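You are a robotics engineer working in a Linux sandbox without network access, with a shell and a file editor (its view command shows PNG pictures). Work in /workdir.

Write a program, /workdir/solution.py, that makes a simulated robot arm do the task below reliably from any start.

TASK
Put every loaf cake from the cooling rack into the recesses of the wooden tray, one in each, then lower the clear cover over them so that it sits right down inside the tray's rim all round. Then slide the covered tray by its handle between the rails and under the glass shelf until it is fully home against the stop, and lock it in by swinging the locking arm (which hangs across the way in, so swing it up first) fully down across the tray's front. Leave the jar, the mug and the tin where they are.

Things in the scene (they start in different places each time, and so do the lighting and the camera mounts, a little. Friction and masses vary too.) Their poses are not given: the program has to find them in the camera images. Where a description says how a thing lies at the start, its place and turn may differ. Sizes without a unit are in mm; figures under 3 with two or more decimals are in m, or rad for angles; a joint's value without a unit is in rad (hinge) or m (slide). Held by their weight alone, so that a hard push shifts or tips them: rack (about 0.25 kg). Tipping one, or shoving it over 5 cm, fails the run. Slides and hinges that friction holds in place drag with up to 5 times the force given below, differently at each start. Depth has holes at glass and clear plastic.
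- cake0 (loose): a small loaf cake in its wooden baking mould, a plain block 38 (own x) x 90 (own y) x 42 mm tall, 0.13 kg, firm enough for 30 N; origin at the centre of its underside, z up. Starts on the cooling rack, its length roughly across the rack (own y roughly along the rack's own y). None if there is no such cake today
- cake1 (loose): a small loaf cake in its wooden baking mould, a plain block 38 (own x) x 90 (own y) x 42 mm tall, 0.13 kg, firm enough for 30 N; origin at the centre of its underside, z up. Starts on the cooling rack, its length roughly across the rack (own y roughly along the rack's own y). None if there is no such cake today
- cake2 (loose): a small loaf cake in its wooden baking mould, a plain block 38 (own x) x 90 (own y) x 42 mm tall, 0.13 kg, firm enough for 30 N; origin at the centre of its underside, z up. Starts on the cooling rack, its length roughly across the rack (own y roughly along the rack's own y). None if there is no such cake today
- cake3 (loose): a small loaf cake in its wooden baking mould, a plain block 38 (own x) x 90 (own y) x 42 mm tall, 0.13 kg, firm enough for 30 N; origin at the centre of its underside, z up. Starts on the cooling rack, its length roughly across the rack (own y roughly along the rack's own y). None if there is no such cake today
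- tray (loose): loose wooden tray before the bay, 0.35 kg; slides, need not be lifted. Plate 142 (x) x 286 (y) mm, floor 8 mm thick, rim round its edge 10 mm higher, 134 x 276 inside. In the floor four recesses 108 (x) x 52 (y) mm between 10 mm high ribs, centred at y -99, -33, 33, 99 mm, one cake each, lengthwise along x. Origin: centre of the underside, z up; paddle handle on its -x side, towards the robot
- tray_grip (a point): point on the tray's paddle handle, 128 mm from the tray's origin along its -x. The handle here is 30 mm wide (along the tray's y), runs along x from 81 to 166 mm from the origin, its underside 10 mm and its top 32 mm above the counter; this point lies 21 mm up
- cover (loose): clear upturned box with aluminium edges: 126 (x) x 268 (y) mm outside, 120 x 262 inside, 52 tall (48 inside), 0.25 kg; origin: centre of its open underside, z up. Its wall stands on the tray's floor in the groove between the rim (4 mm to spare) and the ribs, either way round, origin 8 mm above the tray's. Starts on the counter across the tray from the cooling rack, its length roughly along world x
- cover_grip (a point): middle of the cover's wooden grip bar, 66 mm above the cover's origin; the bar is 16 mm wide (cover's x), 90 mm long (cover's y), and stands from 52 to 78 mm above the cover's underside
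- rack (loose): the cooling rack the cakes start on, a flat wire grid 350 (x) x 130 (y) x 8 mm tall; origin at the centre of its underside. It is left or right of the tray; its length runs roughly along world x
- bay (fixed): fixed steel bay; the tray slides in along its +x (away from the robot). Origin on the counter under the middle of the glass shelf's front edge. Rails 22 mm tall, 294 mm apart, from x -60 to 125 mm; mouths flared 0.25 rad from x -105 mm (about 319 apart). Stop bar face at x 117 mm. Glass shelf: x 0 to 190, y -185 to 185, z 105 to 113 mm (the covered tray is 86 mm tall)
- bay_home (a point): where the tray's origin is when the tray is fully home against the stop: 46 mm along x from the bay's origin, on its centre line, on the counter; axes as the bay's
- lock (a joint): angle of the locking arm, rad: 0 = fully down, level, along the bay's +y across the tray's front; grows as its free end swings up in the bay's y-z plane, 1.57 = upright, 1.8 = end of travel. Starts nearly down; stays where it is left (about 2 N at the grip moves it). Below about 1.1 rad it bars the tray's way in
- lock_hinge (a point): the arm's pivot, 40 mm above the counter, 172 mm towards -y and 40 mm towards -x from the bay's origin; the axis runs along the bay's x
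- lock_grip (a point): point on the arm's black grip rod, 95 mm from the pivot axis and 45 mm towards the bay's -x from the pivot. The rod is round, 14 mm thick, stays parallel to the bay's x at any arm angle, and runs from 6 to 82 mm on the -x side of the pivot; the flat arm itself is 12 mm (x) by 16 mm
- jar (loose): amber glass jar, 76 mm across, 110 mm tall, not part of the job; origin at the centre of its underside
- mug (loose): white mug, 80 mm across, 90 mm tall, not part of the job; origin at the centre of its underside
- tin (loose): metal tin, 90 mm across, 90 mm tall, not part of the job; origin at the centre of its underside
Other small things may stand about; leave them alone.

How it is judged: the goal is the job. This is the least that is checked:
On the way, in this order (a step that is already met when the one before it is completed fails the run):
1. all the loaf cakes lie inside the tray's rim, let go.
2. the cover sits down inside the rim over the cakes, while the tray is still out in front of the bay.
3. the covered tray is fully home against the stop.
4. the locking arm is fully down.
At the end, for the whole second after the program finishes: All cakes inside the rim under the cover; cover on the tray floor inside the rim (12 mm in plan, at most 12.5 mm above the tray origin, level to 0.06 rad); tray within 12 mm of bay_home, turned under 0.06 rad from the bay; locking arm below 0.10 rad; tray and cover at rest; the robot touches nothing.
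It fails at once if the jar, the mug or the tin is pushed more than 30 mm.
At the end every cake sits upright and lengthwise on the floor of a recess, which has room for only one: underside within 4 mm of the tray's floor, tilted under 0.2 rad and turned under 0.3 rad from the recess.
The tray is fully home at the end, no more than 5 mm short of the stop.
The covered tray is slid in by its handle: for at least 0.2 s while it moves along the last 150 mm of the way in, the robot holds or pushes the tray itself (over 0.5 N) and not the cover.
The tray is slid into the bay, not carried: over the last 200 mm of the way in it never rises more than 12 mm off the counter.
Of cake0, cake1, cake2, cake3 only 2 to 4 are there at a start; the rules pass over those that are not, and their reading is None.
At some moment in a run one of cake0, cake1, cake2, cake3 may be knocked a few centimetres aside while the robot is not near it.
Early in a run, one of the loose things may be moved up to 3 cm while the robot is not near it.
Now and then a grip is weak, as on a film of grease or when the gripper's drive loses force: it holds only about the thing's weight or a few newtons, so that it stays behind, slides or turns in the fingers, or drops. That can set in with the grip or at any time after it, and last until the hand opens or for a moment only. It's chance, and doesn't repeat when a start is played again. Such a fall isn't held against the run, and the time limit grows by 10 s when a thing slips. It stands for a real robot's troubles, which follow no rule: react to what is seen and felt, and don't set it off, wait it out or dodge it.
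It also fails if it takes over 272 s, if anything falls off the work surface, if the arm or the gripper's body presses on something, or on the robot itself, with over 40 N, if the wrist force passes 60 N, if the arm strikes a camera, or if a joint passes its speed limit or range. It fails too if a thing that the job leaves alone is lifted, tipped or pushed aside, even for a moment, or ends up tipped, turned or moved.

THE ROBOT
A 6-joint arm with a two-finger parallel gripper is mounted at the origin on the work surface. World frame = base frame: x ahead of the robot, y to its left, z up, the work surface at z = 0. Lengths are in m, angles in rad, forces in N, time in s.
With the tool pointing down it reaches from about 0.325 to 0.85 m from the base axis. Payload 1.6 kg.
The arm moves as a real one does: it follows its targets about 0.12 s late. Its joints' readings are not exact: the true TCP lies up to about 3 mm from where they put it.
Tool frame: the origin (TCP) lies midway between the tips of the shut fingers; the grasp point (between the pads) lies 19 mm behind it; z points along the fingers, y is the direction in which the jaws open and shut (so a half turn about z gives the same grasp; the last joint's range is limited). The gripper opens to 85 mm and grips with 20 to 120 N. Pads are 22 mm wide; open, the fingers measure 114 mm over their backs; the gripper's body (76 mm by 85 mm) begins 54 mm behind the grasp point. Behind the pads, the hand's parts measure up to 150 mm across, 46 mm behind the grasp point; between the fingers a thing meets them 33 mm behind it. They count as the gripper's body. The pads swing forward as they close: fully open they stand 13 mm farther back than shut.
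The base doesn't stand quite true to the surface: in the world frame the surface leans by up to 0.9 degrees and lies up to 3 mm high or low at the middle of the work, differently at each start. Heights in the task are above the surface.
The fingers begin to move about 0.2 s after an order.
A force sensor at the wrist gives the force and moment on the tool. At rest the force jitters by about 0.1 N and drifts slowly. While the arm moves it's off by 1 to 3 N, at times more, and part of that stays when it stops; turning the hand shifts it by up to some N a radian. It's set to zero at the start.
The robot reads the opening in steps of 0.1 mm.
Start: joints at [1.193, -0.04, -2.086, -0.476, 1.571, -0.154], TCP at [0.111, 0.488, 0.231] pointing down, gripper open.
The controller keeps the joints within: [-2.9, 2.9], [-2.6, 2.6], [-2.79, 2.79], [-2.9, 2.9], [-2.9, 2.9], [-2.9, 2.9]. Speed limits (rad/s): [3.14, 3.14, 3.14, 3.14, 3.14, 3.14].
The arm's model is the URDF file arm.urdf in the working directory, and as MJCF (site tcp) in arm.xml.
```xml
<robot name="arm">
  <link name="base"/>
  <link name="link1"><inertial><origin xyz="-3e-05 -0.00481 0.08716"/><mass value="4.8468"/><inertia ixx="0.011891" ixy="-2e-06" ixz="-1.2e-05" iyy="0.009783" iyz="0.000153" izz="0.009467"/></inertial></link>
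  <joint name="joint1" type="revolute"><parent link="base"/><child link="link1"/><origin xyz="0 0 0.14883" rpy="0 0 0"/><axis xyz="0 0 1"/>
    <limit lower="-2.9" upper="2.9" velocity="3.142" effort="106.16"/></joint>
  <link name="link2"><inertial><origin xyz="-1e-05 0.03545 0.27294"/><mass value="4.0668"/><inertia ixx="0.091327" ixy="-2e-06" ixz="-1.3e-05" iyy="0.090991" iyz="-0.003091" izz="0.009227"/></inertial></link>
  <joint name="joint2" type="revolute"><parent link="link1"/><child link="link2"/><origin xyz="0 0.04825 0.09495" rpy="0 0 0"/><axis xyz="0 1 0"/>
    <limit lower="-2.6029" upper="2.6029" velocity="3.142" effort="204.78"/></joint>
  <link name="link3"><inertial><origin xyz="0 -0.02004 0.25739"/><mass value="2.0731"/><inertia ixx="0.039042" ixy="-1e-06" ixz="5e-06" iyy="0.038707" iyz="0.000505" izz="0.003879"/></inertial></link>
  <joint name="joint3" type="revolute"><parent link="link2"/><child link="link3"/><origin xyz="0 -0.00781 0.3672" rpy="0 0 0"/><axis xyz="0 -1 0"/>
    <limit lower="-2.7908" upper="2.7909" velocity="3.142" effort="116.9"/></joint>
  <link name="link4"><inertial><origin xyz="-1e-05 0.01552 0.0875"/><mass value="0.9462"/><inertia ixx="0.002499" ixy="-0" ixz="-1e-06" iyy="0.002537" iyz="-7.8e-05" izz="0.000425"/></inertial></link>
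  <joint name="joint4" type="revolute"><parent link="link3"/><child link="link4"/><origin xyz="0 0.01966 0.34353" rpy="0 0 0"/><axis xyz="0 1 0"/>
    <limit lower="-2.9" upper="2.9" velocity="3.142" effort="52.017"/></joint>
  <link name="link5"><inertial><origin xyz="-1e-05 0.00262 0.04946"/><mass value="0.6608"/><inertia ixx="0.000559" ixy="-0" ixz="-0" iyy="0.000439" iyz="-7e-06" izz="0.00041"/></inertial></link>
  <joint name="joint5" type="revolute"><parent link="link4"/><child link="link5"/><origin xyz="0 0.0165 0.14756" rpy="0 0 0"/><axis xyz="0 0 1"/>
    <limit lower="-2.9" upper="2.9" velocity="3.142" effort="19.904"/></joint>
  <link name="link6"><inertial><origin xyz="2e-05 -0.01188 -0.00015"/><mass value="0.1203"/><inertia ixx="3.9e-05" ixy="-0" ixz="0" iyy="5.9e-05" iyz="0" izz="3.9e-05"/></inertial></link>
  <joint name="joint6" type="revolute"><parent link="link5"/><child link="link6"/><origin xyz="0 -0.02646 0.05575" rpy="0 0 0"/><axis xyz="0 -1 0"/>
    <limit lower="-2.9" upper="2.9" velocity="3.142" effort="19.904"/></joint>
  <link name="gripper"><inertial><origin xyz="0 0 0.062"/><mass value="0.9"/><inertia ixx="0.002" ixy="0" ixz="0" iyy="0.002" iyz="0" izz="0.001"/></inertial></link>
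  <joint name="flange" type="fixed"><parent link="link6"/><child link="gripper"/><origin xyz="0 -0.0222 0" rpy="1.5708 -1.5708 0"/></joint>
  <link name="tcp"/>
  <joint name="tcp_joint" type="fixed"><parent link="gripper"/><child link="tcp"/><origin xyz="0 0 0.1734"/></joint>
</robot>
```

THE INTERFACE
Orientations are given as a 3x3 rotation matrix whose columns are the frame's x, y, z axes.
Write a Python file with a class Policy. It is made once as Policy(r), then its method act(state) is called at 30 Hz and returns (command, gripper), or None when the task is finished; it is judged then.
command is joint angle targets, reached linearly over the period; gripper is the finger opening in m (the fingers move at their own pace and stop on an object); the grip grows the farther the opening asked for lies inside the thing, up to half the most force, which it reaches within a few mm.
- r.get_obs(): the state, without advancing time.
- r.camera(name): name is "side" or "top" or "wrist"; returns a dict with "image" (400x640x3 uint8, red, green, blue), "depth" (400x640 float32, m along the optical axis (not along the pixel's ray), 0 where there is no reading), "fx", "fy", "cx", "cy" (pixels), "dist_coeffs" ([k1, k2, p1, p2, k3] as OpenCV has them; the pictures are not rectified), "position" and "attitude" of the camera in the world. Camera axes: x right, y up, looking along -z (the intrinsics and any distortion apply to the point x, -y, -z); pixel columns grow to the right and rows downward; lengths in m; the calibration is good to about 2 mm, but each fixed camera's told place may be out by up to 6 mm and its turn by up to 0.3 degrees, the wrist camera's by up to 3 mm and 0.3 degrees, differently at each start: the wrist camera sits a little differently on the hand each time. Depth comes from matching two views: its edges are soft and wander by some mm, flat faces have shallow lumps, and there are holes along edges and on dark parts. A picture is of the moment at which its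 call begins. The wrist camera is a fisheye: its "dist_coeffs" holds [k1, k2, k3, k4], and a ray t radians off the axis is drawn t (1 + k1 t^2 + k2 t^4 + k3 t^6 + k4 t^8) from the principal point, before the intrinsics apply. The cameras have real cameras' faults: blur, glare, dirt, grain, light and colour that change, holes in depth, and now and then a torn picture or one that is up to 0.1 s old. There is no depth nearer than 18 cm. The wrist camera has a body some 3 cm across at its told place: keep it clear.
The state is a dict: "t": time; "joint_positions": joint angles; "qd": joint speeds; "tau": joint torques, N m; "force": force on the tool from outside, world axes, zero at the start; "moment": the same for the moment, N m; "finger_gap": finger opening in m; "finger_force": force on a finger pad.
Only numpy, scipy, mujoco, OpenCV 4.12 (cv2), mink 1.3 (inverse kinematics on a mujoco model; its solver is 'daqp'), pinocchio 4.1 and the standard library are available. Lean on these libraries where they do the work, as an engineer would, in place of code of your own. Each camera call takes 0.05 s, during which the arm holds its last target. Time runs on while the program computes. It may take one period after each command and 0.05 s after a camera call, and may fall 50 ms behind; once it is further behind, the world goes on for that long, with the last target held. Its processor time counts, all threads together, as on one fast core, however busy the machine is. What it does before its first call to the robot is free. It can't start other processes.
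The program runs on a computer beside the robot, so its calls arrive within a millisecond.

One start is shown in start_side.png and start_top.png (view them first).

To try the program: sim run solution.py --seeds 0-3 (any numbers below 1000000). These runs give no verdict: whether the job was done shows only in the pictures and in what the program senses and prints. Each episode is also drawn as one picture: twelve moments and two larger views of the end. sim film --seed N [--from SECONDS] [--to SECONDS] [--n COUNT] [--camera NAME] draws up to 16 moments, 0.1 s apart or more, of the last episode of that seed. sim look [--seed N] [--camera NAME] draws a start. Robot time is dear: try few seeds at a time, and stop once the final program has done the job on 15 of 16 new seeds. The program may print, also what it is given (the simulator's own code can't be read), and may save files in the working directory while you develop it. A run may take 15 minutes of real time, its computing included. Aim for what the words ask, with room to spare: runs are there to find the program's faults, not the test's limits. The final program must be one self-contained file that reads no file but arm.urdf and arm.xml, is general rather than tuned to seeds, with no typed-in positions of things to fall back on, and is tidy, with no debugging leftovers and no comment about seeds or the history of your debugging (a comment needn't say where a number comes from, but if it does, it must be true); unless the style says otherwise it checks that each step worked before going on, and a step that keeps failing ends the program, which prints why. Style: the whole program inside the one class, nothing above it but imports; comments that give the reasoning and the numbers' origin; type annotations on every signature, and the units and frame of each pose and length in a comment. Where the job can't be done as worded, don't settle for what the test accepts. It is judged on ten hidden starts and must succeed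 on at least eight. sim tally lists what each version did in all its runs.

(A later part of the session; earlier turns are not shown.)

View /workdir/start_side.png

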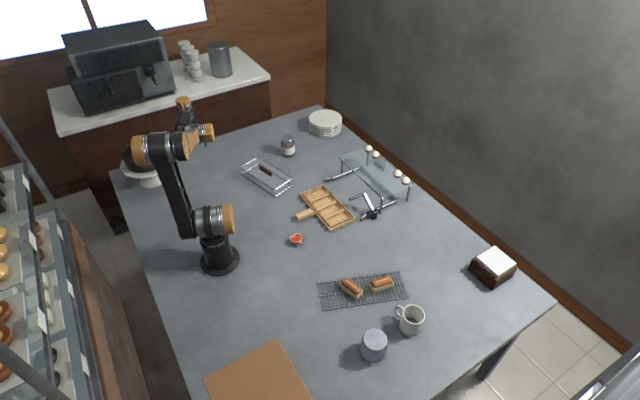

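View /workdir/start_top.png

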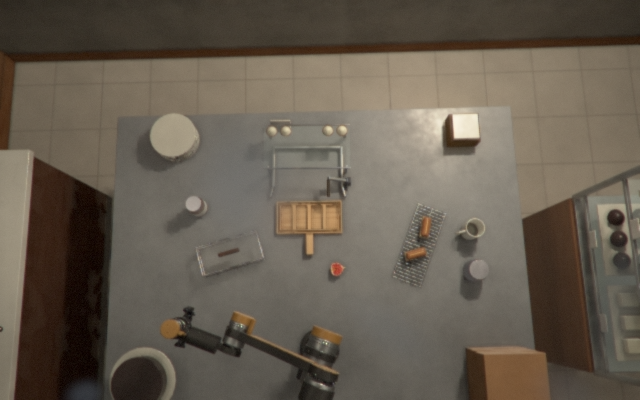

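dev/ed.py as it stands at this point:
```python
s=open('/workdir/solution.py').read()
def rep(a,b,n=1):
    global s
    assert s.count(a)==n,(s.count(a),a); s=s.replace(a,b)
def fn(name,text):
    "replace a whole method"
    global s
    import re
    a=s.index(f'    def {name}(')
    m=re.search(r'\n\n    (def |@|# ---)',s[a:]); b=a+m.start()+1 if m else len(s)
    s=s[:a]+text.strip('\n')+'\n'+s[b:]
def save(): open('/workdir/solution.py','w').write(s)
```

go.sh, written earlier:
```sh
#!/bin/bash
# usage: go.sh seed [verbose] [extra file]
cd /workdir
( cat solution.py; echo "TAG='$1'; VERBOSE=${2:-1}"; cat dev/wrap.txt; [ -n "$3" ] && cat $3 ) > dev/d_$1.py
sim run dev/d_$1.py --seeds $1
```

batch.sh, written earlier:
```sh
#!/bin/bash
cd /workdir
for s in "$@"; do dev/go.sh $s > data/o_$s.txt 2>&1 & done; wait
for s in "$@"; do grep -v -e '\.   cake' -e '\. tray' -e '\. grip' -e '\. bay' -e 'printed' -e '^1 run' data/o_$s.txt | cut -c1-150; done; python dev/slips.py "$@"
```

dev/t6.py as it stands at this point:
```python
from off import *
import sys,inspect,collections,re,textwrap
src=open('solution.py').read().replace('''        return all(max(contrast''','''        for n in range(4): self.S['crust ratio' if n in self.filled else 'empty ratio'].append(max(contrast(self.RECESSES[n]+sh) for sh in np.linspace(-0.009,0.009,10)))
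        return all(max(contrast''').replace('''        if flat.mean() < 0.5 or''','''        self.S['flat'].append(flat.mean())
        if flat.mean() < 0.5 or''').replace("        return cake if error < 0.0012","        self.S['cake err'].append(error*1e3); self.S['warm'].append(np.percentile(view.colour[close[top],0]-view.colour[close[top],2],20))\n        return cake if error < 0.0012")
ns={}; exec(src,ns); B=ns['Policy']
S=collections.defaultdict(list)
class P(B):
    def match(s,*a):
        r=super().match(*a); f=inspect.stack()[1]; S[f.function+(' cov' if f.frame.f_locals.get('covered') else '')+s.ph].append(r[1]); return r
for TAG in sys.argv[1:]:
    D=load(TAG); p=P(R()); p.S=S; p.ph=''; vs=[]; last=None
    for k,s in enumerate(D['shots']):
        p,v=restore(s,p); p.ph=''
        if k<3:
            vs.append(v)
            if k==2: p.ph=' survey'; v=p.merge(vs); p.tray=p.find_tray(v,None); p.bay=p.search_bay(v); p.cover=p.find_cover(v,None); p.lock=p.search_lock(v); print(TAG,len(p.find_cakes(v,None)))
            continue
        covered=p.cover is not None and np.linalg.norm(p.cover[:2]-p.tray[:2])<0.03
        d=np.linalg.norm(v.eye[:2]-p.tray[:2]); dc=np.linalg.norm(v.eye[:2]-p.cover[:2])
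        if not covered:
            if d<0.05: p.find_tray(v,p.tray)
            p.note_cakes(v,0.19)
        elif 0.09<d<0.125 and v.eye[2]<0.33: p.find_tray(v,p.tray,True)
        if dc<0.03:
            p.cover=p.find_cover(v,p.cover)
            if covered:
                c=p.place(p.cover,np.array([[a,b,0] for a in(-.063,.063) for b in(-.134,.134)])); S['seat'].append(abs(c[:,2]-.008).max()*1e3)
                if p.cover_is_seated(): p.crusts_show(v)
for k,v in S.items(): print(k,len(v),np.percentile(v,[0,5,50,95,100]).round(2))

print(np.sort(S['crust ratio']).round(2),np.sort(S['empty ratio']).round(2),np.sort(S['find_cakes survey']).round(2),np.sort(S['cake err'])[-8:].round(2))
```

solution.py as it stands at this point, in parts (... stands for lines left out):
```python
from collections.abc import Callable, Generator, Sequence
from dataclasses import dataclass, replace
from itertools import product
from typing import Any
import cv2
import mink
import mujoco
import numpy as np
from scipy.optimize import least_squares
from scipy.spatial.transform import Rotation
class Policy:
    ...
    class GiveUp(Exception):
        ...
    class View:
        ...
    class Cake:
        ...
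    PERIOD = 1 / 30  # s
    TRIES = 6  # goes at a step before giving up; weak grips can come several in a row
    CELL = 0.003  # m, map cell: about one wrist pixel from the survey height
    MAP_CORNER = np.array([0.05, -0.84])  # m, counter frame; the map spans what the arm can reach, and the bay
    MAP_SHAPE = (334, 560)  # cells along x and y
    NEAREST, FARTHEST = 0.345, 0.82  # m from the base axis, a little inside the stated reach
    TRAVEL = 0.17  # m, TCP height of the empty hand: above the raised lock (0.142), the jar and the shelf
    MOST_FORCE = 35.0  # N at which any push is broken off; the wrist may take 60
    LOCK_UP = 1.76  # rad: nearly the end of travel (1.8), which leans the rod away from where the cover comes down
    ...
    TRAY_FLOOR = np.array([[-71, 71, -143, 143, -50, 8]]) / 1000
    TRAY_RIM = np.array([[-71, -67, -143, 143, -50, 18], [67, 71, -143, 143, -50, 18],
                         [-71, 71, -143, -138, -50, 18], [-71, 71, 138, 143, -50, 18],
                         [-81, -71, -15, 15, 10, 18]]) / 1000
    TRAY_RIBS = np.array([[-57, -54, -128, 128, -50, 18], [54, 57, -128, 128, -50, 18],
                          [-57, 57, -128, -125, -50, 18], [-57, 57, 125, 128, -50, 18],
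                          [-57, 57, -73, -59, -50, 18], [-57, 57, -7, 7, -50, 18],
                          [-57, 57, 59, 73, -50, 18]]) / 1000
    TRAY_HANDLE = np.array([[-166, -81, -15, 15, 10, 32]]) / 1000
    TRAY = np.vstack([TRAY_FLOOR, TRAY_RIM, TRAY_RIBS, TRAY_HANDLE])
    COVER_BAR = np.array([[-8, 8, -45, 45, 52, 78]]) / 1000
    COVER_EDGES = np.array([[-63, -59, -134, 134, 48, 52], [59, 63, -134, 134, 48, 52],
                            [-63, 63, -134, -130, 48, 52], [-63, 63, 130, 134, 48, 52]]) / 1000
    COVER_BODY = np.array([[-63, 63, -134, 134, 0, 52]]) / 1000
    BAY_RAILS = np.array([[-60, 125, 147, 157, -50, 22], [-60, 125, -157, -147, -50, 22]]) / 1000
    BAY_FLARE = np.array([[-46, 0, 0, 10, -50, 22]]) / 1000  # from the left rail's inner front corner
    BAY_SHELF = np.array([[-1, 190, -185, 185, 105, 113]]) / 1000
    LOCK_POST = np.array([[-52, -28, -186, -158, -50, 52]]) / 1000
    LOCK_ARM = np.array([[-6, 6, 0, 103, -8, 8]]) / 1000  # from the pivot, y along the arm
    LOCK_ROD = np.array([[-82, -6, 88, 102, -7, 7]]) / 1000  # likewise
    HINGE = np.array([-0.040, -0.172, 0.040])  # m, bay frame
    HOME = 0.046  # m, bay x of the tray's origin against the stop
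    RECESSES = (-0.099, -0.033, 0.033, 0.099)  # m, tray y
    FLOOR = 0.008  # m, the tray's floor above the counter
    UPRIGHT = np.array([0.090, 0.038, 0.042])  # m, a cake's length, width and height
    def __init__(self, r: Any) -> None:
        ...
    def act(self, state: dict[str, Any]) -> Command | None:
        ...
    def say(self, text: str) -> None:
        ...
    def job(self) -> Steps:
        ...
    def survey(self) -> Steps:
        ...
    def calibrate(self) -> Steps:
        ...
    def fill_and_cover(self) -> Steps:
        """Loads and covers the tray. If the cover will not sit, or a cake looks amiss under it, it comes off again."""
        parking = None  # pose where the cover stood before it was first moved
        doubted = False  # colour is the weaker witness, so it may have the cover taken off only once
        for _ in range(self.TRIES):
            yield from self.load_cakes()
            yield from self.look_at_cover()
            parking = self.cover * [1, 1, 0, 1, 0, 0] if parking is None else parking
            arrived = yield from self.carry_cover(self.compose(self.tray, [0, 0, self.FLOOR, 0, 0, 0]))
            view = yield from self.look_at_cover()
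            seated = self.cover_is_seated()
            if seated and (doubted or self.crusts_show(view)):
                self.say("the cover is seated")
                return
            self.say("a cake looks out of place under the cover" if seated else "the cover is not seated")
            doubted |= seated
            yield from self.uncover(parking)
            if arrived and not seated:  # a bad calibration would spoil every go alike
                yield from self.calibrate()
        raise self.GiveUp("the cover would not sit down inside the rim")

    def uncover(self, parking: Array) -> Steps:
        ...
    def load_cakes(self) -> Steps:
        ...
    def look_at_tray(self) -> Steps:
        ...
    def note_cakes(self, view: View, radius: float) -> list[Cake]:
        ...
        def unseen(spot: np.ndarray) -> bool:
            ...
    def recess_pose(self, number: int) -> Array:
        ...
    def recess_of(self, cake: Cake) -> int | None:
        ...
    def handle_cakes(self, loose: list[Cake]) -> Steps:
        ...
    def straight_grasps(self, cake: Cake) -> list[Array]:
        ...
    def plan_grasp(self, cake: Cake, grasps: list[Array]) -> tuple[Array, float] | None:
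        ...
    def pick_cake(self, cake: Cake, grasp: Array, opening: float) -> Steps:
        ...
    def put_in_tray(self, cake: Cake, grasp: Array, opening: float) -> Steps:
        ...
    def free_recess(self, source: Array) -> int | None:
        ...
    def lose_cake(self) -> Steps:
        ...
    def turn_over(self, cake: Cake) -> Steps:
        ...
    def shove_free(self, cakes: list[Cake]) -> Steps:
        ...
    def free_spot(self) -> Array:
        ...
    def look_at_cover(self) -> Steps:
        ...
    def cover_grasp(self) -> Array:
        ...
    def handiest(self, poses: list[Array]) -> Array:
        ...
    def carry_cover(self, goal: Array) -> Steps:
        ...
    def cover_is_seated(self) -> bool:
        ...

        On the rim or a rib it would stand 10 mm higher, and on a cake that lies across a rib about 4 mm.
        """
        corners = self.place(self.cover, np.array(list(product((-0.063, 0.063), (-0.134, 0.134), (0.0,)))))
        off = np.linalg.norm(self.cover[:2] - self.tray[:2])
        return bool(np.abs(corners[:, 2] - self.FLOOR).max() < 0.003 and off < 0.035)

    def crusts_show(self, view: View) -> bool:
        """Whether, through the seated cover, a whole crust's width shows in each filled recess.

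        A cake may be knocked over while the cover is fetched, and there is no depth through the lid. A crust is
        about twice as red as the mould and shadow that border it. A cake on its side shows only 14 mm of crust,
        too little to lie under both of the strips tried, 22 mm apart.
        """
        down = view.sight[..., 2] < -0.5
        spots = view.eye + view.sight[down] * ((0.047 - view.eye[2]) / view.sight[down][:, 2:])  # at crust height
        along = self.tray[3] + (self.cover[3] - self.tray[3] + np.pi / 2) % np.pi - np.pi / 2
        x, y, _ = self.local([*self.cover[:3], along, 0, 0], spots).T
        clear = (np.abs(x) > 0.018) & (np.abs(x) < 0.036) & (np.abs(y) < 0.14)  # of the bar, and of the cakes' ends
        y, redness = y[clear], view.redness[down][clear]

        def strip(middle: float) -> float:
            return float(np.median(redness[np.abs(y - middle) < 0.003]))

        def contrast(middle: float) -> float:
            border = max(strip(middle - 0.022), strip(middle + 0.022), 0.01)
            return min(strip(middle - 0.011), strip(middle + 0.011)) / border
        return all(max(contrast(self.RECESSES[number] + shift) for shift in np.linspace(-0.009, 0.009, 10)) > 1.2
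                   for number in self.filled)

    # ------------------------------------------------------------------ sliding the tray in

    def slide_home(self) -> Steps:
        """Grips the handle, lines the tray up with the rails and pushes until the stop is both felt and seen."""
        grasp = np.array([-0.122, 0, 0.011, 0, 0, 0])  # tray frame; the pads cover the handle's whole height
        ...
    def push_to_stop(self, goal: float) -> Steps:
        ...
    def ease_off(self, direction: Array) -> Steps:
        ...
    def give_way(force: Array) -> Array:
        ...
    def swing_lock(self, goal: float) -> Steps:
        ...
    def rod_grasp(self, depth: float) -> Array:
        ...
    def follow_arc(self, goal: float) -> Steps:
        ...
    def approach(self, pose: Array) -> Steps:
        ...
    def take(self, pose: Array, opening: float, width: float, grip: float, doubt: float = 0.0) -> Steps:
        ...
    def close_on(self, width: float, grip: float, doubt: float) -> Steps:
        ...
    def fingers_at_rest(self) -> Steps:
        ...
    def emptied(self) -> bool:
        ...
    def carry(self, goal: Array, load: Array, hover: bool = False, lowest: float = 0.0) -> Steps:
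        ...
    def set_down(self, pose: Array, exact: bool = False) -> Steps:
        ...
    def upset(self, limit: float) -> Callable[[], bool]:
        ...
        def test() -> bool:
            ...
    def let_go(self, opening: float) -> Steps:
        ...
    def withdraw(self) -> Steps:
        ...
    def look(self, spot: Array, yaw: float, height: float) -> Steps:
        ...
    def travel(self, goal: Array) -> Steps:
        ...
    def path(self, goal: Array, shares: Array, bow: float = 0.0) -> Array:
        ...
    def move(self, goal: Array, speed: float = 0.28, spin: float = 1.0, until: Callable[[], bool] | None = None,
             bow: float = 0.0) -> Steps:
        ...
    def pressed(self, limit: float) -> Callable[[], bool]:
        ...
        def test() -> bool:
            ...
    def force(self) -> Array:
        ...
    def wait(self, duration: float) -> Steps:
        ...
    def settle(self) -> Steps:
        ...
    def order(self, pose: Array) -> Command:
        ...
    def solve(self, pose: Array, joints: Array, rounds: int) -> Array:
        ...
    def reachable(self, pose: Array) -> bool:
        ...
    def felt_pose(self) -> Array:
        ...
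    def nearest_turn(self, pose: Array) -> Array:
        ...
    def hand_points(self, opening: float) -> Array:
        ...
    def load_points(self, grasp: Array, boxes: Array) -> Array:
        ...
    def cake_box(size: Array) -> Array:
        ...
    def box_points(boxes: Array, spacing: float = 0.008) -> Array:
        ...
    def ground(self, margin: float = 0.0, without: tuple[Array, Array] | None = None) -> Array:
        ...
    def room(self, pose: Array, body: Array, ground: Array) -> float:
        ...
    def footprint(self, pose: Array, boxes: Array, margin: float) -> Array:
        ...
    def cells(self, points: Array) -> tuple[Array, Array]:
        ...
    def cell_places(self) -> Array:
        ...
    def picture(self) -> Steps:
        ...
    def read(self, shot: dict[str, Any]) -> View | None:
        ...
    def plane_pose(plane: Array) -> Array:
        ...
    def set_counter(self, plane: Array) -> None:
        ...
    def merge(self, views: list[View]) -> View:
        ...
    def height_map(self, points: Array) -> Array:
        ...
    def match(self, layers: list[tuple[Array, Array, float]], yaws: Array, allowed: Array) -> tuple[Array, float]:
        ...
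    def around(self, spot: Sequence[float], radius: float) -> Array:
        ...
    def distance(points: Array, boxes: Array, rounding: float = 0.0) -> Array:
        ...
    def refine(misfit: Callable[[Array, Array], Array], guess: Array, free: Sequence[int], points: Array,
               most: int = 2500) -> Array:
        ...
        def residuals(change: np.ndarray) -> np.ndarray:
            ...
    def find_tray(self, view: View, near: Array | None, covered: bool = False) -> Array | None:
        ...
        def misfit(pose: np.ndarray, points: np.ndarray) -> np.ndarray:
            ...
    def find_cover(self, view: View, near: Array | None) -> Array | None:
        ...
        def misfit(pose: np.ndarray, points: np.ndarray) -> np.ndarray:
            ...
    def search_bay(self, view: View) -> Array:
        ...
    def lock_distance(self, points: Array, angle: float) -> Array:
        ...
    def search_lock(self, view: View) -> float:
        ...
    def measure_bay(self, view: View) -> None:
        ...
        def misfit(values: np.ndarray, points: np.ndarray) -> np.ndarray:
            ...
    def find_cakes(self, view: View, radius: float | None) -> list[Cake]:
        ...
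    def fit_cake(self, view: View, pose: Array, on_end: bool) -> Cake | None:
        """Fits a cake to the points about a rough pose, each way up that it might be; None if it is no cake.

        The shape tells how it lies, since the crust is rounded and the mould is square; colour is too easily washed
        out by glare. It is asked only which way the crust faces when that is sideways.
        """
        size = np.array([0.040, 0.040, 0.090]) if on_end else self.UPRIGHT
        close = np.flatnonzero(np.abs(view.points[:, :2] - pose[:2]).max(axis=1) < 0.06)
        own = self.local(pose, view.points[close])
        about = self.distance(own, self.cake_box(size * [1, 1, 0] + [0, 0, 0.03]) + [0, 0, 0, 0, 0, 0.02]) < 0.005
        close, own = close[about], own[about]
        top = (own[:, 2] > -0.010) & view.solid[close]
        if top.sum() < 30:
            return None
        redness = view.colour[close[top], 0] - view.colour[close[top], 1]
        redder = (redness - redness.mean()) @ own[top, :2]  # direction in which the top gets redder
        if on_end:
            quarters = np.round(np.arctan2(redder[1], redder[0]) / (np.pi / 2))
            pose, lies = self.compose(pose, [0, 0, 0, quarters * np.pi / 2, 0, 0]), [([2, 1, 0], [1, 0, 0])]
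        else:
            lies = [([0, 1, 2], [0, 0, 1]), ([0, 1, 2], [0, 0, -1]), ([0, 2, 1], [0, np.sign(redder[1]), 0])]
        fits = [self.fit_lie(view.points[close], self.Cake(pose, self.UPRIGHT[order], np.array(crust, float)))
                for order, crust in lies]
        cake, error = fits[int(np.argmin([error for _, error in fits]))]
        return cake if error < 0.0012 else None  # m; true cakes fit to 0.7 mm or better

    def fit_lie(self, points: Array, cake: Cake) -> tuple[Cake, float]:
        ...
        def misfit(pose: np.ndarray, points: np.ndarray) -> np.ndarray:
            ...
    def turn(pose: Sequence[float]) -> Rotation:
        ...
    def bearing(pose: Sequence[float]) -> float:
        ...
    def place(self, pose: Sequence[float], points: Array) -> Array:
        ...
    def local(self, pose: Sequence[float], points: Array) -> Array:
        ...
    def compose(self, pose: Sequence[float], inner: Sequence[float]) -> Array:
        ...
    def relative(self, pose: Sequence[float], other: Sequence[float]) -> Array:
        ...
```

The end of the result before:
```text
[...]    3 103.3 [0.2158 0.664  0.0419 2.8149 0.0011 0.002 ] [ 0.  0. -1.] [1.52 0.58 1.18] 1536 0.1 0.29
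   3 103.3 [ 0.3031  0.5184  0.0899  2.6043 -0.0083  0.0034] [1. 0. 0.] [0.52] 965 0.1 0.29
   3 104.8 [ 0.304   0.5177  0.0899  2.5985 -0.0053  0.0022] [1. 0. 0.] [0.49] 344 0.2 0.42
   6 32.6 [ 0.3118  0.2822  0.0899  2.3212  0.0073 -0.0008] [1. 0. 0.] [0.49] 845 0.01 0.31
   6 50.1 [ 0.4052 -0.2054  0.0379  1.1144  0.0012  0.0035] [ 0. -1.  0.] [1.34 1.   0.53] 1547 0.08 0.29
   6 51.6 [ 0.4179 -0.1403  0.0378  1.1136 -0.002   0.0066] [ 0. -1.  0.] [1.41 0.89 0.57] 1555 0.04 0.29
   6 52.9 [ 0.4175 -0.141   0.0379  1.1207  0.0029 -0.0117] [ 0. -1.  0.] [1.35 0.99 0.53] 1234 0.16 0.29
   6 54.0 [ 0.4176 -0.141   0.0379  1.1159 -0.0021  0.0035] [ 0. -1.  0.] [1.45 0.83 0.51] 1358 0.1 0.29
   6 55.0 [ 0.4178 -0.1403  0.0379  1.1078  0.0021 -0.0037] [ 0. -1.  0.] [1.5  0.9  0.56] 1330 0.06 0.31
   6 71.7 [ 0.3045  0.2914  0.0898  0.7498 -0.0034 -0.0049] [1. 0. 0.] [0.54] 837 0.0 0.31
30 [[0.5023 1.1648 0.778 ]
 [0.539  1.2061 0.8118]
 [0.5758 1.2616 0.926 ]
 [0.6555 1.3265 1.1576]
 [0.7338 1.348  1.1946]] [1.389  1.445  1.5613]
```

```bash
cd /workdir; cat > dev/e7.py <<'E'
from ed import *
fn('crusts_show','''
    def crusts_show(self, view: View) -> bool:
        """Whether, through the seated cover, a whole crust's width shows in each filled recess.

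        A cake may be knocked over while the cover is fetched, and there is no depth through the lid. A crust is
        about twice as red as the mould and shadow that border it. A cake on its side shows only 14 mm of crust,
        too little to lie under both of the strips tried, 22 mm apart.
        """
        down = view.sight[..., 2] < -0.5
        spots = view.eye + view.sight[down] * ((0.047 - view.eye[2]) / view.sight[down][:, 2:])  # at crust height
        along = self.tray[3] + (self.cover[3] - self.tray[3] + np.pi / 2) % np.pi - np.pi / 2
        x, y, _ = self.local([*self.cover[:3], along, 0, 0], spots).T
        shown = set()
        for end in (-1, 1):  # the bar hides the cakes' middles, and its shadow dulls one of their ends
            band = (np.abs(x - end * 0.027) < 0.009) & (np.abs(y) < 0.14)
            across, redness = y[band], view.redness[down][band]
            for number, shift in product(self.filled, np.linspace(-0.009, 0.009, 10)):
                strips = [np.median(redness[np.abs(across - self.RECESSES[number] - shift - offset) < 0.003])
                          for offset in (-0.011, 0.011, -0.022, 0.022)]
                if min(strips[:2]) > 1.3 * max(*strips[2:], 0.01):
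                    shown.add(number)
        return shown == self.filled
''')
rep("true cakes fit to 0.7 mm or better","real cakes fit to about 0.6 mm")
save()
E
cd dev; python e7.py; cd ..; python - <<'E'
s=open('dev/t6.py').read()
a=s.index("src=open"); b=s.index(".replace('''        if flat.mean()")
s=s[:a]+"""src=open('solution.py').read().replace('product(self.filled, np','product(range(4), np').replace('        shown = set()','        shown = set(); best=[0]*4').replace('                if min(strips[:2])','                best[number]=max(best[number],min(strips[:2])/max(*strips[2:],0.01))\\n                if min(strips[:2])').replace('        return shown ==',"        [self.S['crust ratio' if n in self.filled else 'empty ratio'].append(best[n]) for n in range(4)]\\n        return shown ==")"""+s[b:]
open('dev/t6.py','w').write(s)
E
OMP_NUM_THREADS=1 python dev/t6.py 2 4 5 10 11 12 13 14 15 | tail -1; dev/batch.sh 103 113 111 121
```

```text
[1.21 1.51 1.89 1.9  1.92 1.98 2.02 2.21 2.23 2.25 2.26 2.31 2.32 2.35 2.38 2.39 2.54 2.55 2.57 2.61 2.65 2.69 2.7  2.89 2.9  3.61] [0.94 1.04 1.05 1.06 1.06 1.1  1.21 1.21 1.22 1.36] [0.89 0.89 0.9  0.9  0.9  0.91 0.91 0.91 0.91 0.92 0.92 0.92 0.92 0.92 0.93 0.93 0.93 0.93 0.94 0.94 0.94 0.94 0.94 0.95 0.95 0.96] [0.74 0.74 0.74 0.75 0.75 0.75 0.76 0.88]
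seed 103: ran (122.97 s, 4.53 s of it while the program computed)
  peaks (forces smoothed over 0.04 s; joint_speed as a share of its limit): {'wrist_N': 25.69, 'joint_speed': 0.6}
       4.8     . cover [ 0.4774 -0.3252 -0.0001  3.021   0.0015 -0.0004]
       4.8 s  survey: 3 cakes, 3 of them not in a recess
      12.0     . calib [0.0005 0.0007 0.    ] [ 0.      0.     -0.0066  0.     -0.0084 -0.0005]
      23.3 s  the lock stands at 1.69 rad
      28.1     . cover [ 0.4819 -0.3251 -0.0001  3.0237 -0.0016  0.0002]
      28.1 s  survey: 3 cakes, 3 of them not in a recess
      42.4     . down [ 0.532  -0.1379 -0.7569] [ 1.4 -0.7  4.5]
      59.1     . down [ 0.5142 -0.3497 -0.4652] [1.2 0.  4.4]
      74.9     . down [ 0.482  -0.2659 -0.4491] [ 1.3 -0.2  4.5]
      76.8 s  all 3 cakes lie in recesses
      79.5     . cover [ 0.4814 -0.325   0.0001  3.0227 -0.001   0.0012]
      88.2     . down [ 0.6902 -0.1881  2.6903] [2.1 0.1 4.2]
      90.2     . cover [ 0.5479 -0.0432  0.008   0.0817  0.0011 -0.0007]
      90.2     . crusts True
      90.2 s  the cover is seated
     106.8 s  the tray is home against the stop (seen +1.6 mm from there)
     121.5 s  the lock stands at -0.00 rad
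     121.5 s  done: the tray is loaded, covered, home and locked in
seed 103 drawn, picture: /workdir/pics/film_21_103.png
seed 113: ran (127.51 s, 4.76 s of it while the program computed)
  peaks (forces smoothed over 0.04 s; joint_speed as a share of its limit): {'wrist_N': 24.23, 'joint_speed': 0.6}
       4.8     . cover [ 0.4907 -0.4544 -0.0003  0.3123  0.003   0.0002]
       4.8 s  survey: 3 cakes, 3 of them not in a recess
      12.2     . calib [-0.003  -0.0009  0.    ] [0.     0.     0.0041 0.     0.0015 0.0033]
      23.9 s  the lock stands at 1.69 rad
      28.9     . cover [ 0.4874 -0.4516 -0.0002  0.317   0.0032  0.0011]
      28.9 s  survey: 3 cakes, 3 of them not in a recess
      44.5     . down [ 0.5065 -0.4226 -0.868 ] [ 1.3 -0.7  4.9]
      61.4     . down [ 0.5793 -0.4854 -0.8503] [1.7 0.  5.2]
      77.7     . down [ 0.6151 -0.0661 -0.4758] [ 1.  -0.6  4.8]
      79.5 s  all 3 cakes lie in recesses
      81.6     . cover [ 0.4873 -0.4514 -0.0001  0.3152 -0.     -0.0011]
      92.4     . down [ 0.8142 -0.1651  0.4676] [ 1.4 -0.9  5.2]
      94.4     . cover [ 0.5492 -0.0206  0.0079 -0.0282  0.0009 -0.0009]
      94.4     . crusts True
      94.4 s  the cover is seated
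     111.4 s  the tray is home against the stop (seen +1.1 mm from there)
     126.1 s  the lock stands at -0.00 rad
     126.1 s  done: the tray is loaded, covered, home and locked in
seed 113 drawn, picture: /workdir/pics/film_23_113.png
seed 111: ran (108.67 s, 3.94 s of it while the program computed)
  peaks (forces smoothed over 0.04 s; joint_speed as a share of its limit): {'wrist_N': 22.38, 'joint_speed': 0.6}
       4.8     . cover [ 0.5053  0.2961 -0.0004  0.3678  0.0008 -0.0014]
       4.8 s  survey: 2 cakes, 2 of them not in a recess
      11.9     . calib [ 0.0007 -0.0001  0.    ] [ 0.      0.      0.0044  0.     -0.     -0.0078]
      23.8 s  the lock stands at 1.72 rad
      28.8     . cover [ 0.5056  0.2927 -0.0004  0.3645  0.0017 -0.0004]
      28.8 s  survey: 2 cakes, 2 of them not in a recess
      44.7     . down [0.6511 0.0738 0.501 ] [ 1.3 -0.2  4.7]
      60.5     . down [0.7198 0.0793 0.532 ] [ 2.  -1.   4.8]
      62.3 s  all 2 cakes lie in recesses
      65.0     . cover [ 0.505   0.2943 -0.0002  0.3697  0.0009 -0.0006]
      73.8     . down [ 0.6346 -0.1182 -0.8564] [-2.3 -0.4  4.8]
      75.8     . cover [ 0.5568 -0.0415  0.0077  0.0981 -0.0011 -0.0008]
      75.8     . crusts True
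      75.8 s  the cover is seated
      92.9 s  the tray is home against the stop (seen +1.4 mm from there)
     107.3 s  the lock stands at -0.00 rad
     107.3 s  done: the tray is loaded, covered, home and locked in
seed 111 drawn, picture: /workdir/pics/film_22_111.png
seed 121: ran (122.63 s, 5.02 s of it while the program computed)
  peaks (forces smoothed over 0.04 s; joint_speed as a share of its limit): {'wrist_N': 19.05, 'joint_speed': 0.61}
       4.9     . cover [ 0.4923  0.3015  0.0001  2.9907 -0.0003  0.002 ]
       4.9 s  survey: 3 cakes, 3 of them not in a recess
      12.3     . calib [-0.0021  0.0011  0.    ] [ 0.      0.      0.0012  0.     -0.0002  0.003 ]
      24.4 s  the lock stands at 1.69 rad
      29.3     . cover [0.49   0.3029 0.0001 2.9924 0.0012 0.0017]
      29.3 s  survey: 3 cakes, 3 of them not in a recess
      44.9     . down [ 0.5671 -0.0057  0.7857] [ 1.6 -0.3  5. ]
      60.1     . down [ 0.5529 -0.2977  0.5883] [1.8 0.3 5. ]
      76.3     . down [ 0.7683 -0.0765  0.5615] [ 1.3 -0.3  5.1]
      78.2 s  all 3 cakes lie in recesses
      80.4     . cover [ 0.4899  0.3043  0.0002  2.9922  0.0007 -0.    ]
      89.5     . down [ 0.8111 -0.2965 -0.6448] [ 1.9 -0.4  5.1]
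      91.5     . cover [ 0.5614 -0.0152  0.0081 -0.0005  0.0004 -0.0006]
      91.5     . crusts True
      91.5 s  the cover is seated
     108.1 s  the tray is home against the stop (seen +1.3 mm from there)
     121.2 s  the lock stands at -0.00 rad
     121.2 s  done: the tray is loaded, covered, home and locked in
seed 121 drawn, picture: /workdir/pics/film_20_121.png
103 force drops (t, before, after, gap): [(82.7, 59.0, 36.2, 15.0)] max cake grip 22.1
113 force drops (t, before, after, gap): [] max cake grip 21.7
111 force drops (t, before, after, gap): [(68.2, 59.0, 40.2, 15.0)] max cake grip 21.4
121 force drops (t, before, after, gap): [] max cake grip 21.2
```

```bash
cd /workdir; sed -i 's/if min(strips\[:2\]) > 1.3 \* max/if min(strips[:2]) > 1.15 * max/' solution.py
cat > dev/x_side2.txt <<'E'
    _first = True
    def load_cakes(s):
        if not s._first:
            return (yield from super().load_cakes())
        s._first = False
        lead = s.leads.pop(0)
        v = yield from s.look(lead, s.bearing(lead), 0.15)
        cake = min(s.find_cakes(v, 0.1), key=lambda c: np.linalg.norm(c.pose[:2] - lead))
        cake.crust = np.array([0, 0, -1.0]); yield from s.turn_over(cake); spot = s.leads.pop()
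        v = yield from s.look(spot, s.bearing(spot), 0.17)
        c = s.find_cakes(v, 0.06)[0]
        q = max((1, -1), key=lambda q: np.cos(c.pose[3] + q * np.pi / 2 - s.bearing(spot)))
        yield from s.turn_over(s.Cake(s.compose(c.pose, [0, 0, 0, q * np.pi / 2, 0, 0]), c.size[[1, 0, 2]], c.crust)); spot = s.leads.pop()
        v = yield from s.look(spot, s.bearing(spot), 0.17)
        c = s.find_cakes(v, 0.08)[0]
        s.free_recess = lambda src: 1
        yield from s.put_in_tray(c, *s.plan_grasp(c, s.straight_grasps(c)))
        del s.free_recess
        s.filled = {1}; s.leads = []; s.cake_count = 1; s.dbg('SETUP DONE')
        s.note_cakes = lambda v, r, f=s.note_cakes: f(v, r)
        s.survey = lambda: iter(())
    def slide_home(s):
        raise s.GiveUp('test over')
E
cat > dev/x_tray.txt <<'E'
    _first = True
    def calibrate(s):
        yield from super().calibrate()
        if s._first:
            s._first = False
            g = np.array([-0.122, 0, 0.011, 0, 0, 0])
            yield from s.take(s.compose(s.tray, g), 0.056, 0.030, 60.0)
            new = s.compose(s.bay, [-0.181, -0.036, 0, 0.08, 0, 0])
            yield from s.move(s.compose(new, g), speed=0.03, spin=0.1, until=s.pressed(20))
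            yield from s.let_go(0.056); s.dbg('SETUP DONE')
E
cat >> dev/wrap.txt <<'E'
    def job(s):
        a = s.r.r.camera('top')['image']
        yield from super().job()
        cv2.imwrite(f'/workdir/data/ba_{TAG}.png', np.hstack([a, s.r.r.camera('top')['image']])[..., ::-1])
E
dev/go.sh 13 1 dev/x_side2.txt > data/o_13.txt 2>&1 & dev/go.sh 11 1 dev/x_tray.txt > data/o_11.txt 2>&1 & dev/batch.sh 118 120; wait; cut -c1-150 data/o_13.txt data/o_11.txt
```

```text
seed 118: ran (123.31 s, 4.96 s of it while the program computed)
  peaks (forces smoothed over 0.04 s; joint_speed as a share of its limit): {'wrist_N': 25.28, 'joint_speed': 0.61}
       4.8     . cover [ 0.4961 -0.3602 -0.0002  0.3172 -0.0002 -0.0008]
       4.8 s  survey: 3 cakes, 3 of them not in a recess
      12.5     . calib [-0.0012 -0.0014  0.    ] [ 0.      0.     -0.0039  0.     -0.0049  0.0061]
      23.8 s  the lock stands at 1.69 rad
      29.0     . cover [ 0.4965 -0.3577 -0.0002  0.3149 -0.0022 -0.0011]
      29.0 s  survey: 3 cakes, 3 of them not in a recess
      43.3     . down [ 0.6143 -0.1428 -0.3825] [ 1.2 -0.8  5.1]
      59.1     . down [ 0.6199  0.0269 -0.6256] [ 1.7 -0.5  4.3]
      75.0     . down [ 0.527  -0.0758 -0.5514] [0.2 0.4 4.6]
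      76.8 s  all 3 cakes lie in recesses
      78.8     . cover [ 0.4966 -0.3588 -0.0001  0.3121 -0.0009 -0.0005]
      88.4     . down [ 0.717  -0.0562  0.3899] [2.4 0.1 4.6]
      90.4     . cover [ 0.5639  0.0361  0.008  -0.0002 -0.0009 -0.0012]
      90.4     . crusts True
      90.4 s  the cover is seated
     107.4 s  the tray is home against the stop (seen +0.5 mm from there)
     121.9 s  the lock stands at -0.00 rad
     121.9 s  done: the tray is loaded, covered, home and locked in
seed 118 drawn, picture: /workdir/pics/film_25_118.png
seed 120: ran (118.16 s, 4.38 s of it while the program computed)
  peaks (forces smoothed over 0.04 s; joint_speed as a share of its limit): {'wrist_N': 22.11, 'joint_speed': 0.61}
       4.8     . cover [ 0.479   0.3096 -0.0001  0.0689  0.0006  0.0005]
       4.8 s  survey: 2 cakes, 2 of them not in a recess
      12.0     . calib [-0.0005 -0.0018  0.    ] [ 0.      0.      0.0007  0.      0.0067 -0.0089]
      23.2 s  the lock stands at 1.70 rad
      28.1     . cover [ 0.4674  0.3244 -0.0001  0.0789  0.0001 -0.0001]
      28.1 s  survey: 2 cakes, 2 of them not in a recess
      43.0     . down [0.4735 0.0388 0.4404] [1.6 0.2 4.5]
      58.4     . down [ 0.5515 -0.0617  0.5227] [1.4 0.  4.5]
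      60.3 s  all 2 cakes lie in recesses
      63.2     . cover [0.4673 0.3248 0.     0.0778 0.0007 0.0002]
      66.6 s  the cover did not stay in the fingers
      68.5     . cover [ 0.4645  0.3244  0.0001  0.077  -0.0005 -0.0004]
      68.5 s  the cover is not seated
      71.4 s  all 2 cakes lie in recesses
      74.4     . cover [ 0.4647  0.3245  0.0001  0.0751 -0.0001 -0.0001]
      83.8     . down [ 0.6755 -0.1271 -0.7539] [ 1.6 -0.6  4.5]
      85.8     . cover [ 0.5538 -0.0426  0.008   0.0043  0.0005 -0.0002]
      85.8     . crusts True
      85.8 s  the cover is seated
     102.3 s  the tray is home against the stop (seen +1.2 mm from there)
     116.8 s  the lock stands at -0.00 rad
     116.8 s  done: the tray is loaded, covered, home and locked in
seed 120 drawn, picture: /workdir/pics/film_26_120.png
118 force drops (t, before, after, gap): [] max cake grip 22.3
120 force drops (t, before, after, gap): [(66.3, 59.0, 5.0, 15.0)] max cake grip 21.6
seed 13: ran (200.79 s, 4.44 s of it while the program computed)
  peaks (forces smoothed over 0.04 s; joint_speed as a share of its limit): {'wrist_N': 27.35, 'joint_speed': 0.68}
  printed:
       4.8     . tray [ 0.5606  0.0623  0.     -0.1125  0.      0.    ]
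       4.8     . cover [ 0.4085 -0.3537 -0.0003  2.6728  0.     -0.    ]
       4.8     .   cake [0.3105 0.3141 0.0498 1.5827 0.0019 0.0112] [0. 0. 1.] None 
       4.8     .   cake [0.445  0.3169 0.0497 1.8664 0.0012 0.0077] [0. 0. 1.] None 
       4.8 s  survey: 2 cakes, 2 of them not in a recess
       8.6     . tray [ 0.5589  0.0633  0.     -0.1142  0.      0.    ]
      12.5     . tray [ 0.5605  0.0634  0.     -0.1148  0.      0.    ]
      12.5     . calib [-0.0002  0.0008  0.    ] [0.     0.     0.0065 0.     0.0069 0.0027]
      14.5     . bay [ 0.7614  0.0444  0.     -0.0423  0.      0.    ] 0.448
      17.4     . grip 0.013189000000000001 29.3 0.0125
      23.4     . bay [ 0.7614  0.0446  0.     -0.0412  0.      0.    ] 1.701
      23.4 s  the lock stands at 1.70 rad
      28.5     . cover [ 0.4063 -0.3515 -0.0002  2.6718  0.0003 -0.0006]
      28.5     .   cake [0.3067 0.3156 0.0498 1.5754 0.0005 0.0013] [0. 0. 1.] None 
      28.5     .   cake [ 0.4414  0.3182  0.0497  1.8698 -0.0101 -0.0007] [0. 0. 1.] None 
      28.5 s  survey: 2 cakes, 2 of them not in a recess
      31.9     .   cake [ 0.3066  0.3159  0.0499  1.5789  0.0001 -0.0071] [0. 0. 1.] None 
      31.9 s  turning a tumbled cake
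      38.7     . grip 0.037714000000000004 20.3 0.0373
      47.9     . down [ 0.2919 -0.4809 -2.7423] [ 2.5 -0.3  4.8]
      51.2     .    lie [1. 0. 0.] [0.52] [ 0.6506 -0.2828  0.0907]
      51.2     .   cake [ 0.6512 -0.2821  0.0899  1.1753  0.0034 -0.0012] [1. 0. 0.] None 
      51.2 s  moving a tumbled cake to where there is room
      57.7     . grip 0.041638 21.5 0.0412
      66.4     . down [0.4358 0.4274 1.6285] [1.3 1.5 4.6]
      69.3     .    lie [1. 0. 0.] [0.5] [0.3209 0.511  0.0907]
      69.3     .   cake [ 0.3207  0.5111  0.0898  0.9949  0.0001 -0.0005] [1. 0. 0.] None 
      75.7     . grip 0.037714000000000004 20.0 0.0373
      79.2     . tray [ 0.5578  0.0643  0.     -0.1158  0.      0.    ]
      83.1     . down [ 3.4149 -0.5649 46.4549] [ 3.8  0.4 11.7]
      84.1     . SETUP DONE
      86.5     . cover [ 0.406  -0.352  -0.      2.6715 -0.0004  0.0012]
      89.5     . grip 0.014715 57.5 0.0135
      97.2     . down [ 0.6699 -0.012   0.2573] [2.3 0.3 4.6]
      99.2     . cover [ 0.5575  0.0635  0.0079  3.0259 -0.0001 -0.0003]
      99.2     . crusts False
      99.2 s  a cake looks out of place under the cover
     102.1     . grip 0.014715 57.9 0.0135
     109.8     . down [ 0.5144 -0.5623 -0.4106] [ 1.7 -1.   4.9]
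     111.8     . cover [ 0.4062 -0.3517 -0.0001  2.6706  0.0006  0.0004]
     114.5     . tray [ 0.5581  0.0664  0.     -0.1158  0.      0.    ]
     114.5     .    lie [ 0. -1.  0.] [1.45, 0.87, 0.52] [0.5615 0.0855 0.0573]
     114.5     .   cake [0.5622 0.0863 0.0539 1.4522 0.1975 0.0038] [ 0. -1.  0.] None 
     115.5     .    lie [ 0. -1.  0.] [1.46, 0.88, 0.56] [0.5615 0.0855 0.0572]
     115.5     .   cake [0.5621 0.0864 0.0538 1.4548 0.196  0.0031] [ 0. -1.  0.] None 
     115.5 s  turning a tumbled cake
     123.4     . grip 0.041638 22.3 0.0412
     129.5     . down [ 0.538  -0.0139 -3.0374] [ 1.  -1.1  4.7]
     132.5     .    lie [1. 0. 0.] [0.52] [ 0.6514 -0.278   0.0906]
     132.5     .   cake [ 0.6519 -0.2789  0.0898 -0.4006 -0.003  -0.0012] [1. 0. 0.] None 
     132.5 s  moving a tumbled cake to where there is room
     138.9     . grip 0.037714000000000004 19.8 0.0373
     147.4     . down [0.3944 0.471  1.5214] [1.5 1.3 4.5]
     150.3     .    lie [1. 0. 0.] [0.51] [0.3179 0.5114 0.0907]
     150.3     .   cake [ 0.318   0.5107  0.0899 -0.5505 -0.0028  0.0066] [1. 0. 0.] None 
     150.3 s  turning a tumbled cake
     157.9     . grip 0.037823 19.4 0.0374
     165.8     . down [-0.0252 -2.1741 42.4969] [ 1.7 -3.1  4.2]
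     169.2     .   cake [ 0.6548 -0.277   0.0419  1.2298 -0.0006 -0.0019] [0. 0. 1.] None 
     174.9     . grip 0.037714000000000004 19.6 0.0373
     178.5     . tray [ 0.5579  0.0663  0.     -0.1174  0.      0.    ]
     182.8     . down [0.6088 0.1455 0.625 ] [2.1 0.7 4.6]
     184.7     . tray [ 0.558   0.0665  0.     -0.1159  0.      0.    ]
     184.7     .   cake [ 0.5701  0.1636  0.0498  3.0301  0.0008 -0.0224] [0. 0. 1.] 3 [ 0.0007  0.0979  0.0498 -3.1372]
     184.7 s  all 1 cakes lie in recesses
     187.5     . cover [ 0.4065 -0.3511 -0.      2.6704  0.0003  0.0007]
     190.5     . grip 0.014715 57.5 0.0135
     197.2     . down [ 0.698  -0.0589  0.2715] [2.1 0.4 4.3]
     199.2     . cover [ 0.558   0.0655  0.0079  3.0261 -0.0005 -0.0002]
     199.2 s  the cover is seated
     199.2 s  giving up: test over
seed 13 drawn, picture: /workdir/pics/film_27_13.png
1 run
seed 11: ran (119.33 s, 3.9 s of it while the program computed)
  peaks (forces smoothed over 0.04 s; joint_speed as a share of its limit): {'wrist_N': 21.62, 'joint_speed': 0.62}
  printed:
       4.8     . tray [ 0.5342  0.0749  0.     -0.1375  0.      0.    ]
       4.8     . cover [ 0.3834 -0.3204 -0.0001  0.3521 -0.0016 -0.0004]
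       4.8     .   cake [ 0.3456  0.3492  0.05    0.5135  0.0007 -0.0061] [0. 0. 1.] None 
       4.8     .   cake [ 0.5005  0.4068  0.0498  1.1043 -0.0023 -0.012 ] [0. 0. 1.] None 
       4.8 s  survey: 2 cakes, 2 of them not in a recess
       8.6     . tray [ 0.537   0.0762  0.     -0.1385  0.      0.    ]
      12.5     . tray [ 0.5362  0.0726  0.     -0.1389  0.      0.    ]
      16.9     . grip 0.028885 58.8 0.0275
      20.8     . SETUP DONE
      22.0     . bay [ 0.7408  0.0448  0.     -0.0831  0.      0.    ] 0.038
      25.0     . grip 0.013189000000000001 30.3 0.0125
      32.0     . bay [ 0.7406  0.0447  0.     -0.0842  0.      0.    ] 1.711
      32.0 s  the lock stands at 1.71 rad
      37.1     . cover [ 0.3881 -0.3247 -0.0001  0.349  -0.0017 -0.0002]
      37.1     .    lie None [1.21, 1.38, 1.33] [0.4325 0.0285 0.0326]
      37.1     .   cake [ 0.3506  0.3477  0.0501  0.5127  0.0001 -0.0058] [0. 0. 1.] None 
      37.1     .   cake [ 0.5576  0.4152  0.0498  1.1125 -0.0008 -0.0002] [0. 0. 1.] None 
      37.1 s  survey: 2 cakes, 2 of them not in a recess
      40.5     .   cake [ 0.3507  0.348   0.05    0.5069 -0.0016 -0.0057] [0. 0. 1.] None 
      45.0     . grip 0.037714000000000004 20.8 0.0373
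      47.7     . tray [ 0.5544  0.0252  0.     -0.0221  0.      0.    ]
      52.5     . down [ 0.5152 -0.1347 -0.7806] [1.  0.2 5.2]
      54.7     . tray [ 0.5545  0.0251  0.     -0.0212  0.      0.    ]
      54.7     .   cake [ 0.5526 -0.0737  0.05    3.1187  0.     -0.0094] [0. 0. 1.] 0 [ 0.0002 -0.0989  0.05    3.1399]
      56.5     .   cake [ 0.5572  0.4151  0.0498  1.1073 -0.0007  0.0048] [0. 0. 1.] None 
      61.1     . grip 0.037714000000000004 20.7 0.0373
      64.6     . tray [ 0.5546  0.025   0.     -0.0223  0.      0.    ]
      68.5     . down [ 0.5212  0.0747 -0.927 ] [ 1.1 -0.   5.1]
      70.4     . tray [ 0.5545  0.0252  0.     -0.0215  0.      0.    ]
      70.4     .   cake [ 0.5526 -0.0735  0.05    3.1248 -0.0031 -0.001 ] [0. 0. 1.] 0 [ 0.0002 -0.0988  0.05   -3.1369]
      70.4     .   cake [ 0.5545 -0.0078  0.0498  3.1162 -0.0013  0.0108] [0. 0. 1.] 1 [ 0.0007 -0.033   0.0498  3.1377]
      70.4 s  all 2 cakes lie in recesses
      72.3     . cover [ 0.3882 -0.3251  0.0001  0.3507  0.0001  0.0001]
      75.2     . grip 0.014824 58.6 0.0135
      84.3     . down [0.7878 0.1541 0.2894] [1.2 0.2 5.1]
      86.3     . cover [ 0.5545  0.0251  0.008  -0.0237 -0.0002 -0.0004]
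      86.3     . crusts True
      86.3 s  the cover is seated
      88.5     . tray [ 0.5544  0.0249  0.     -0.0219  0.      0.    ]
      91.6     . grip 0.028885 59.1 0.0275
     103.7     . tray [ 0.788   0.0399  0.     -0.0873  0.      0.    ]
     103.7 s  the tray is home against the stop (seen +1.6 mm from there)
     104.7     . bay [ 0.7404  0.0447  0.     -0.0822  0.      0.    ] 1.709
     107.5     . grip 0.013080000000000001 27.1 0.0125
     117.9     . bay [ 0.7405  0.0449  0.     -0.0826  0.      0.    ] -0.003
     117.9 s  the lock stands at -0.00 rad
     117.9 s  done: the tray is loaded, covered, home and locked in
seed 11 drawn, picture: /workdir/pics/film_24_11.png
1 run
```

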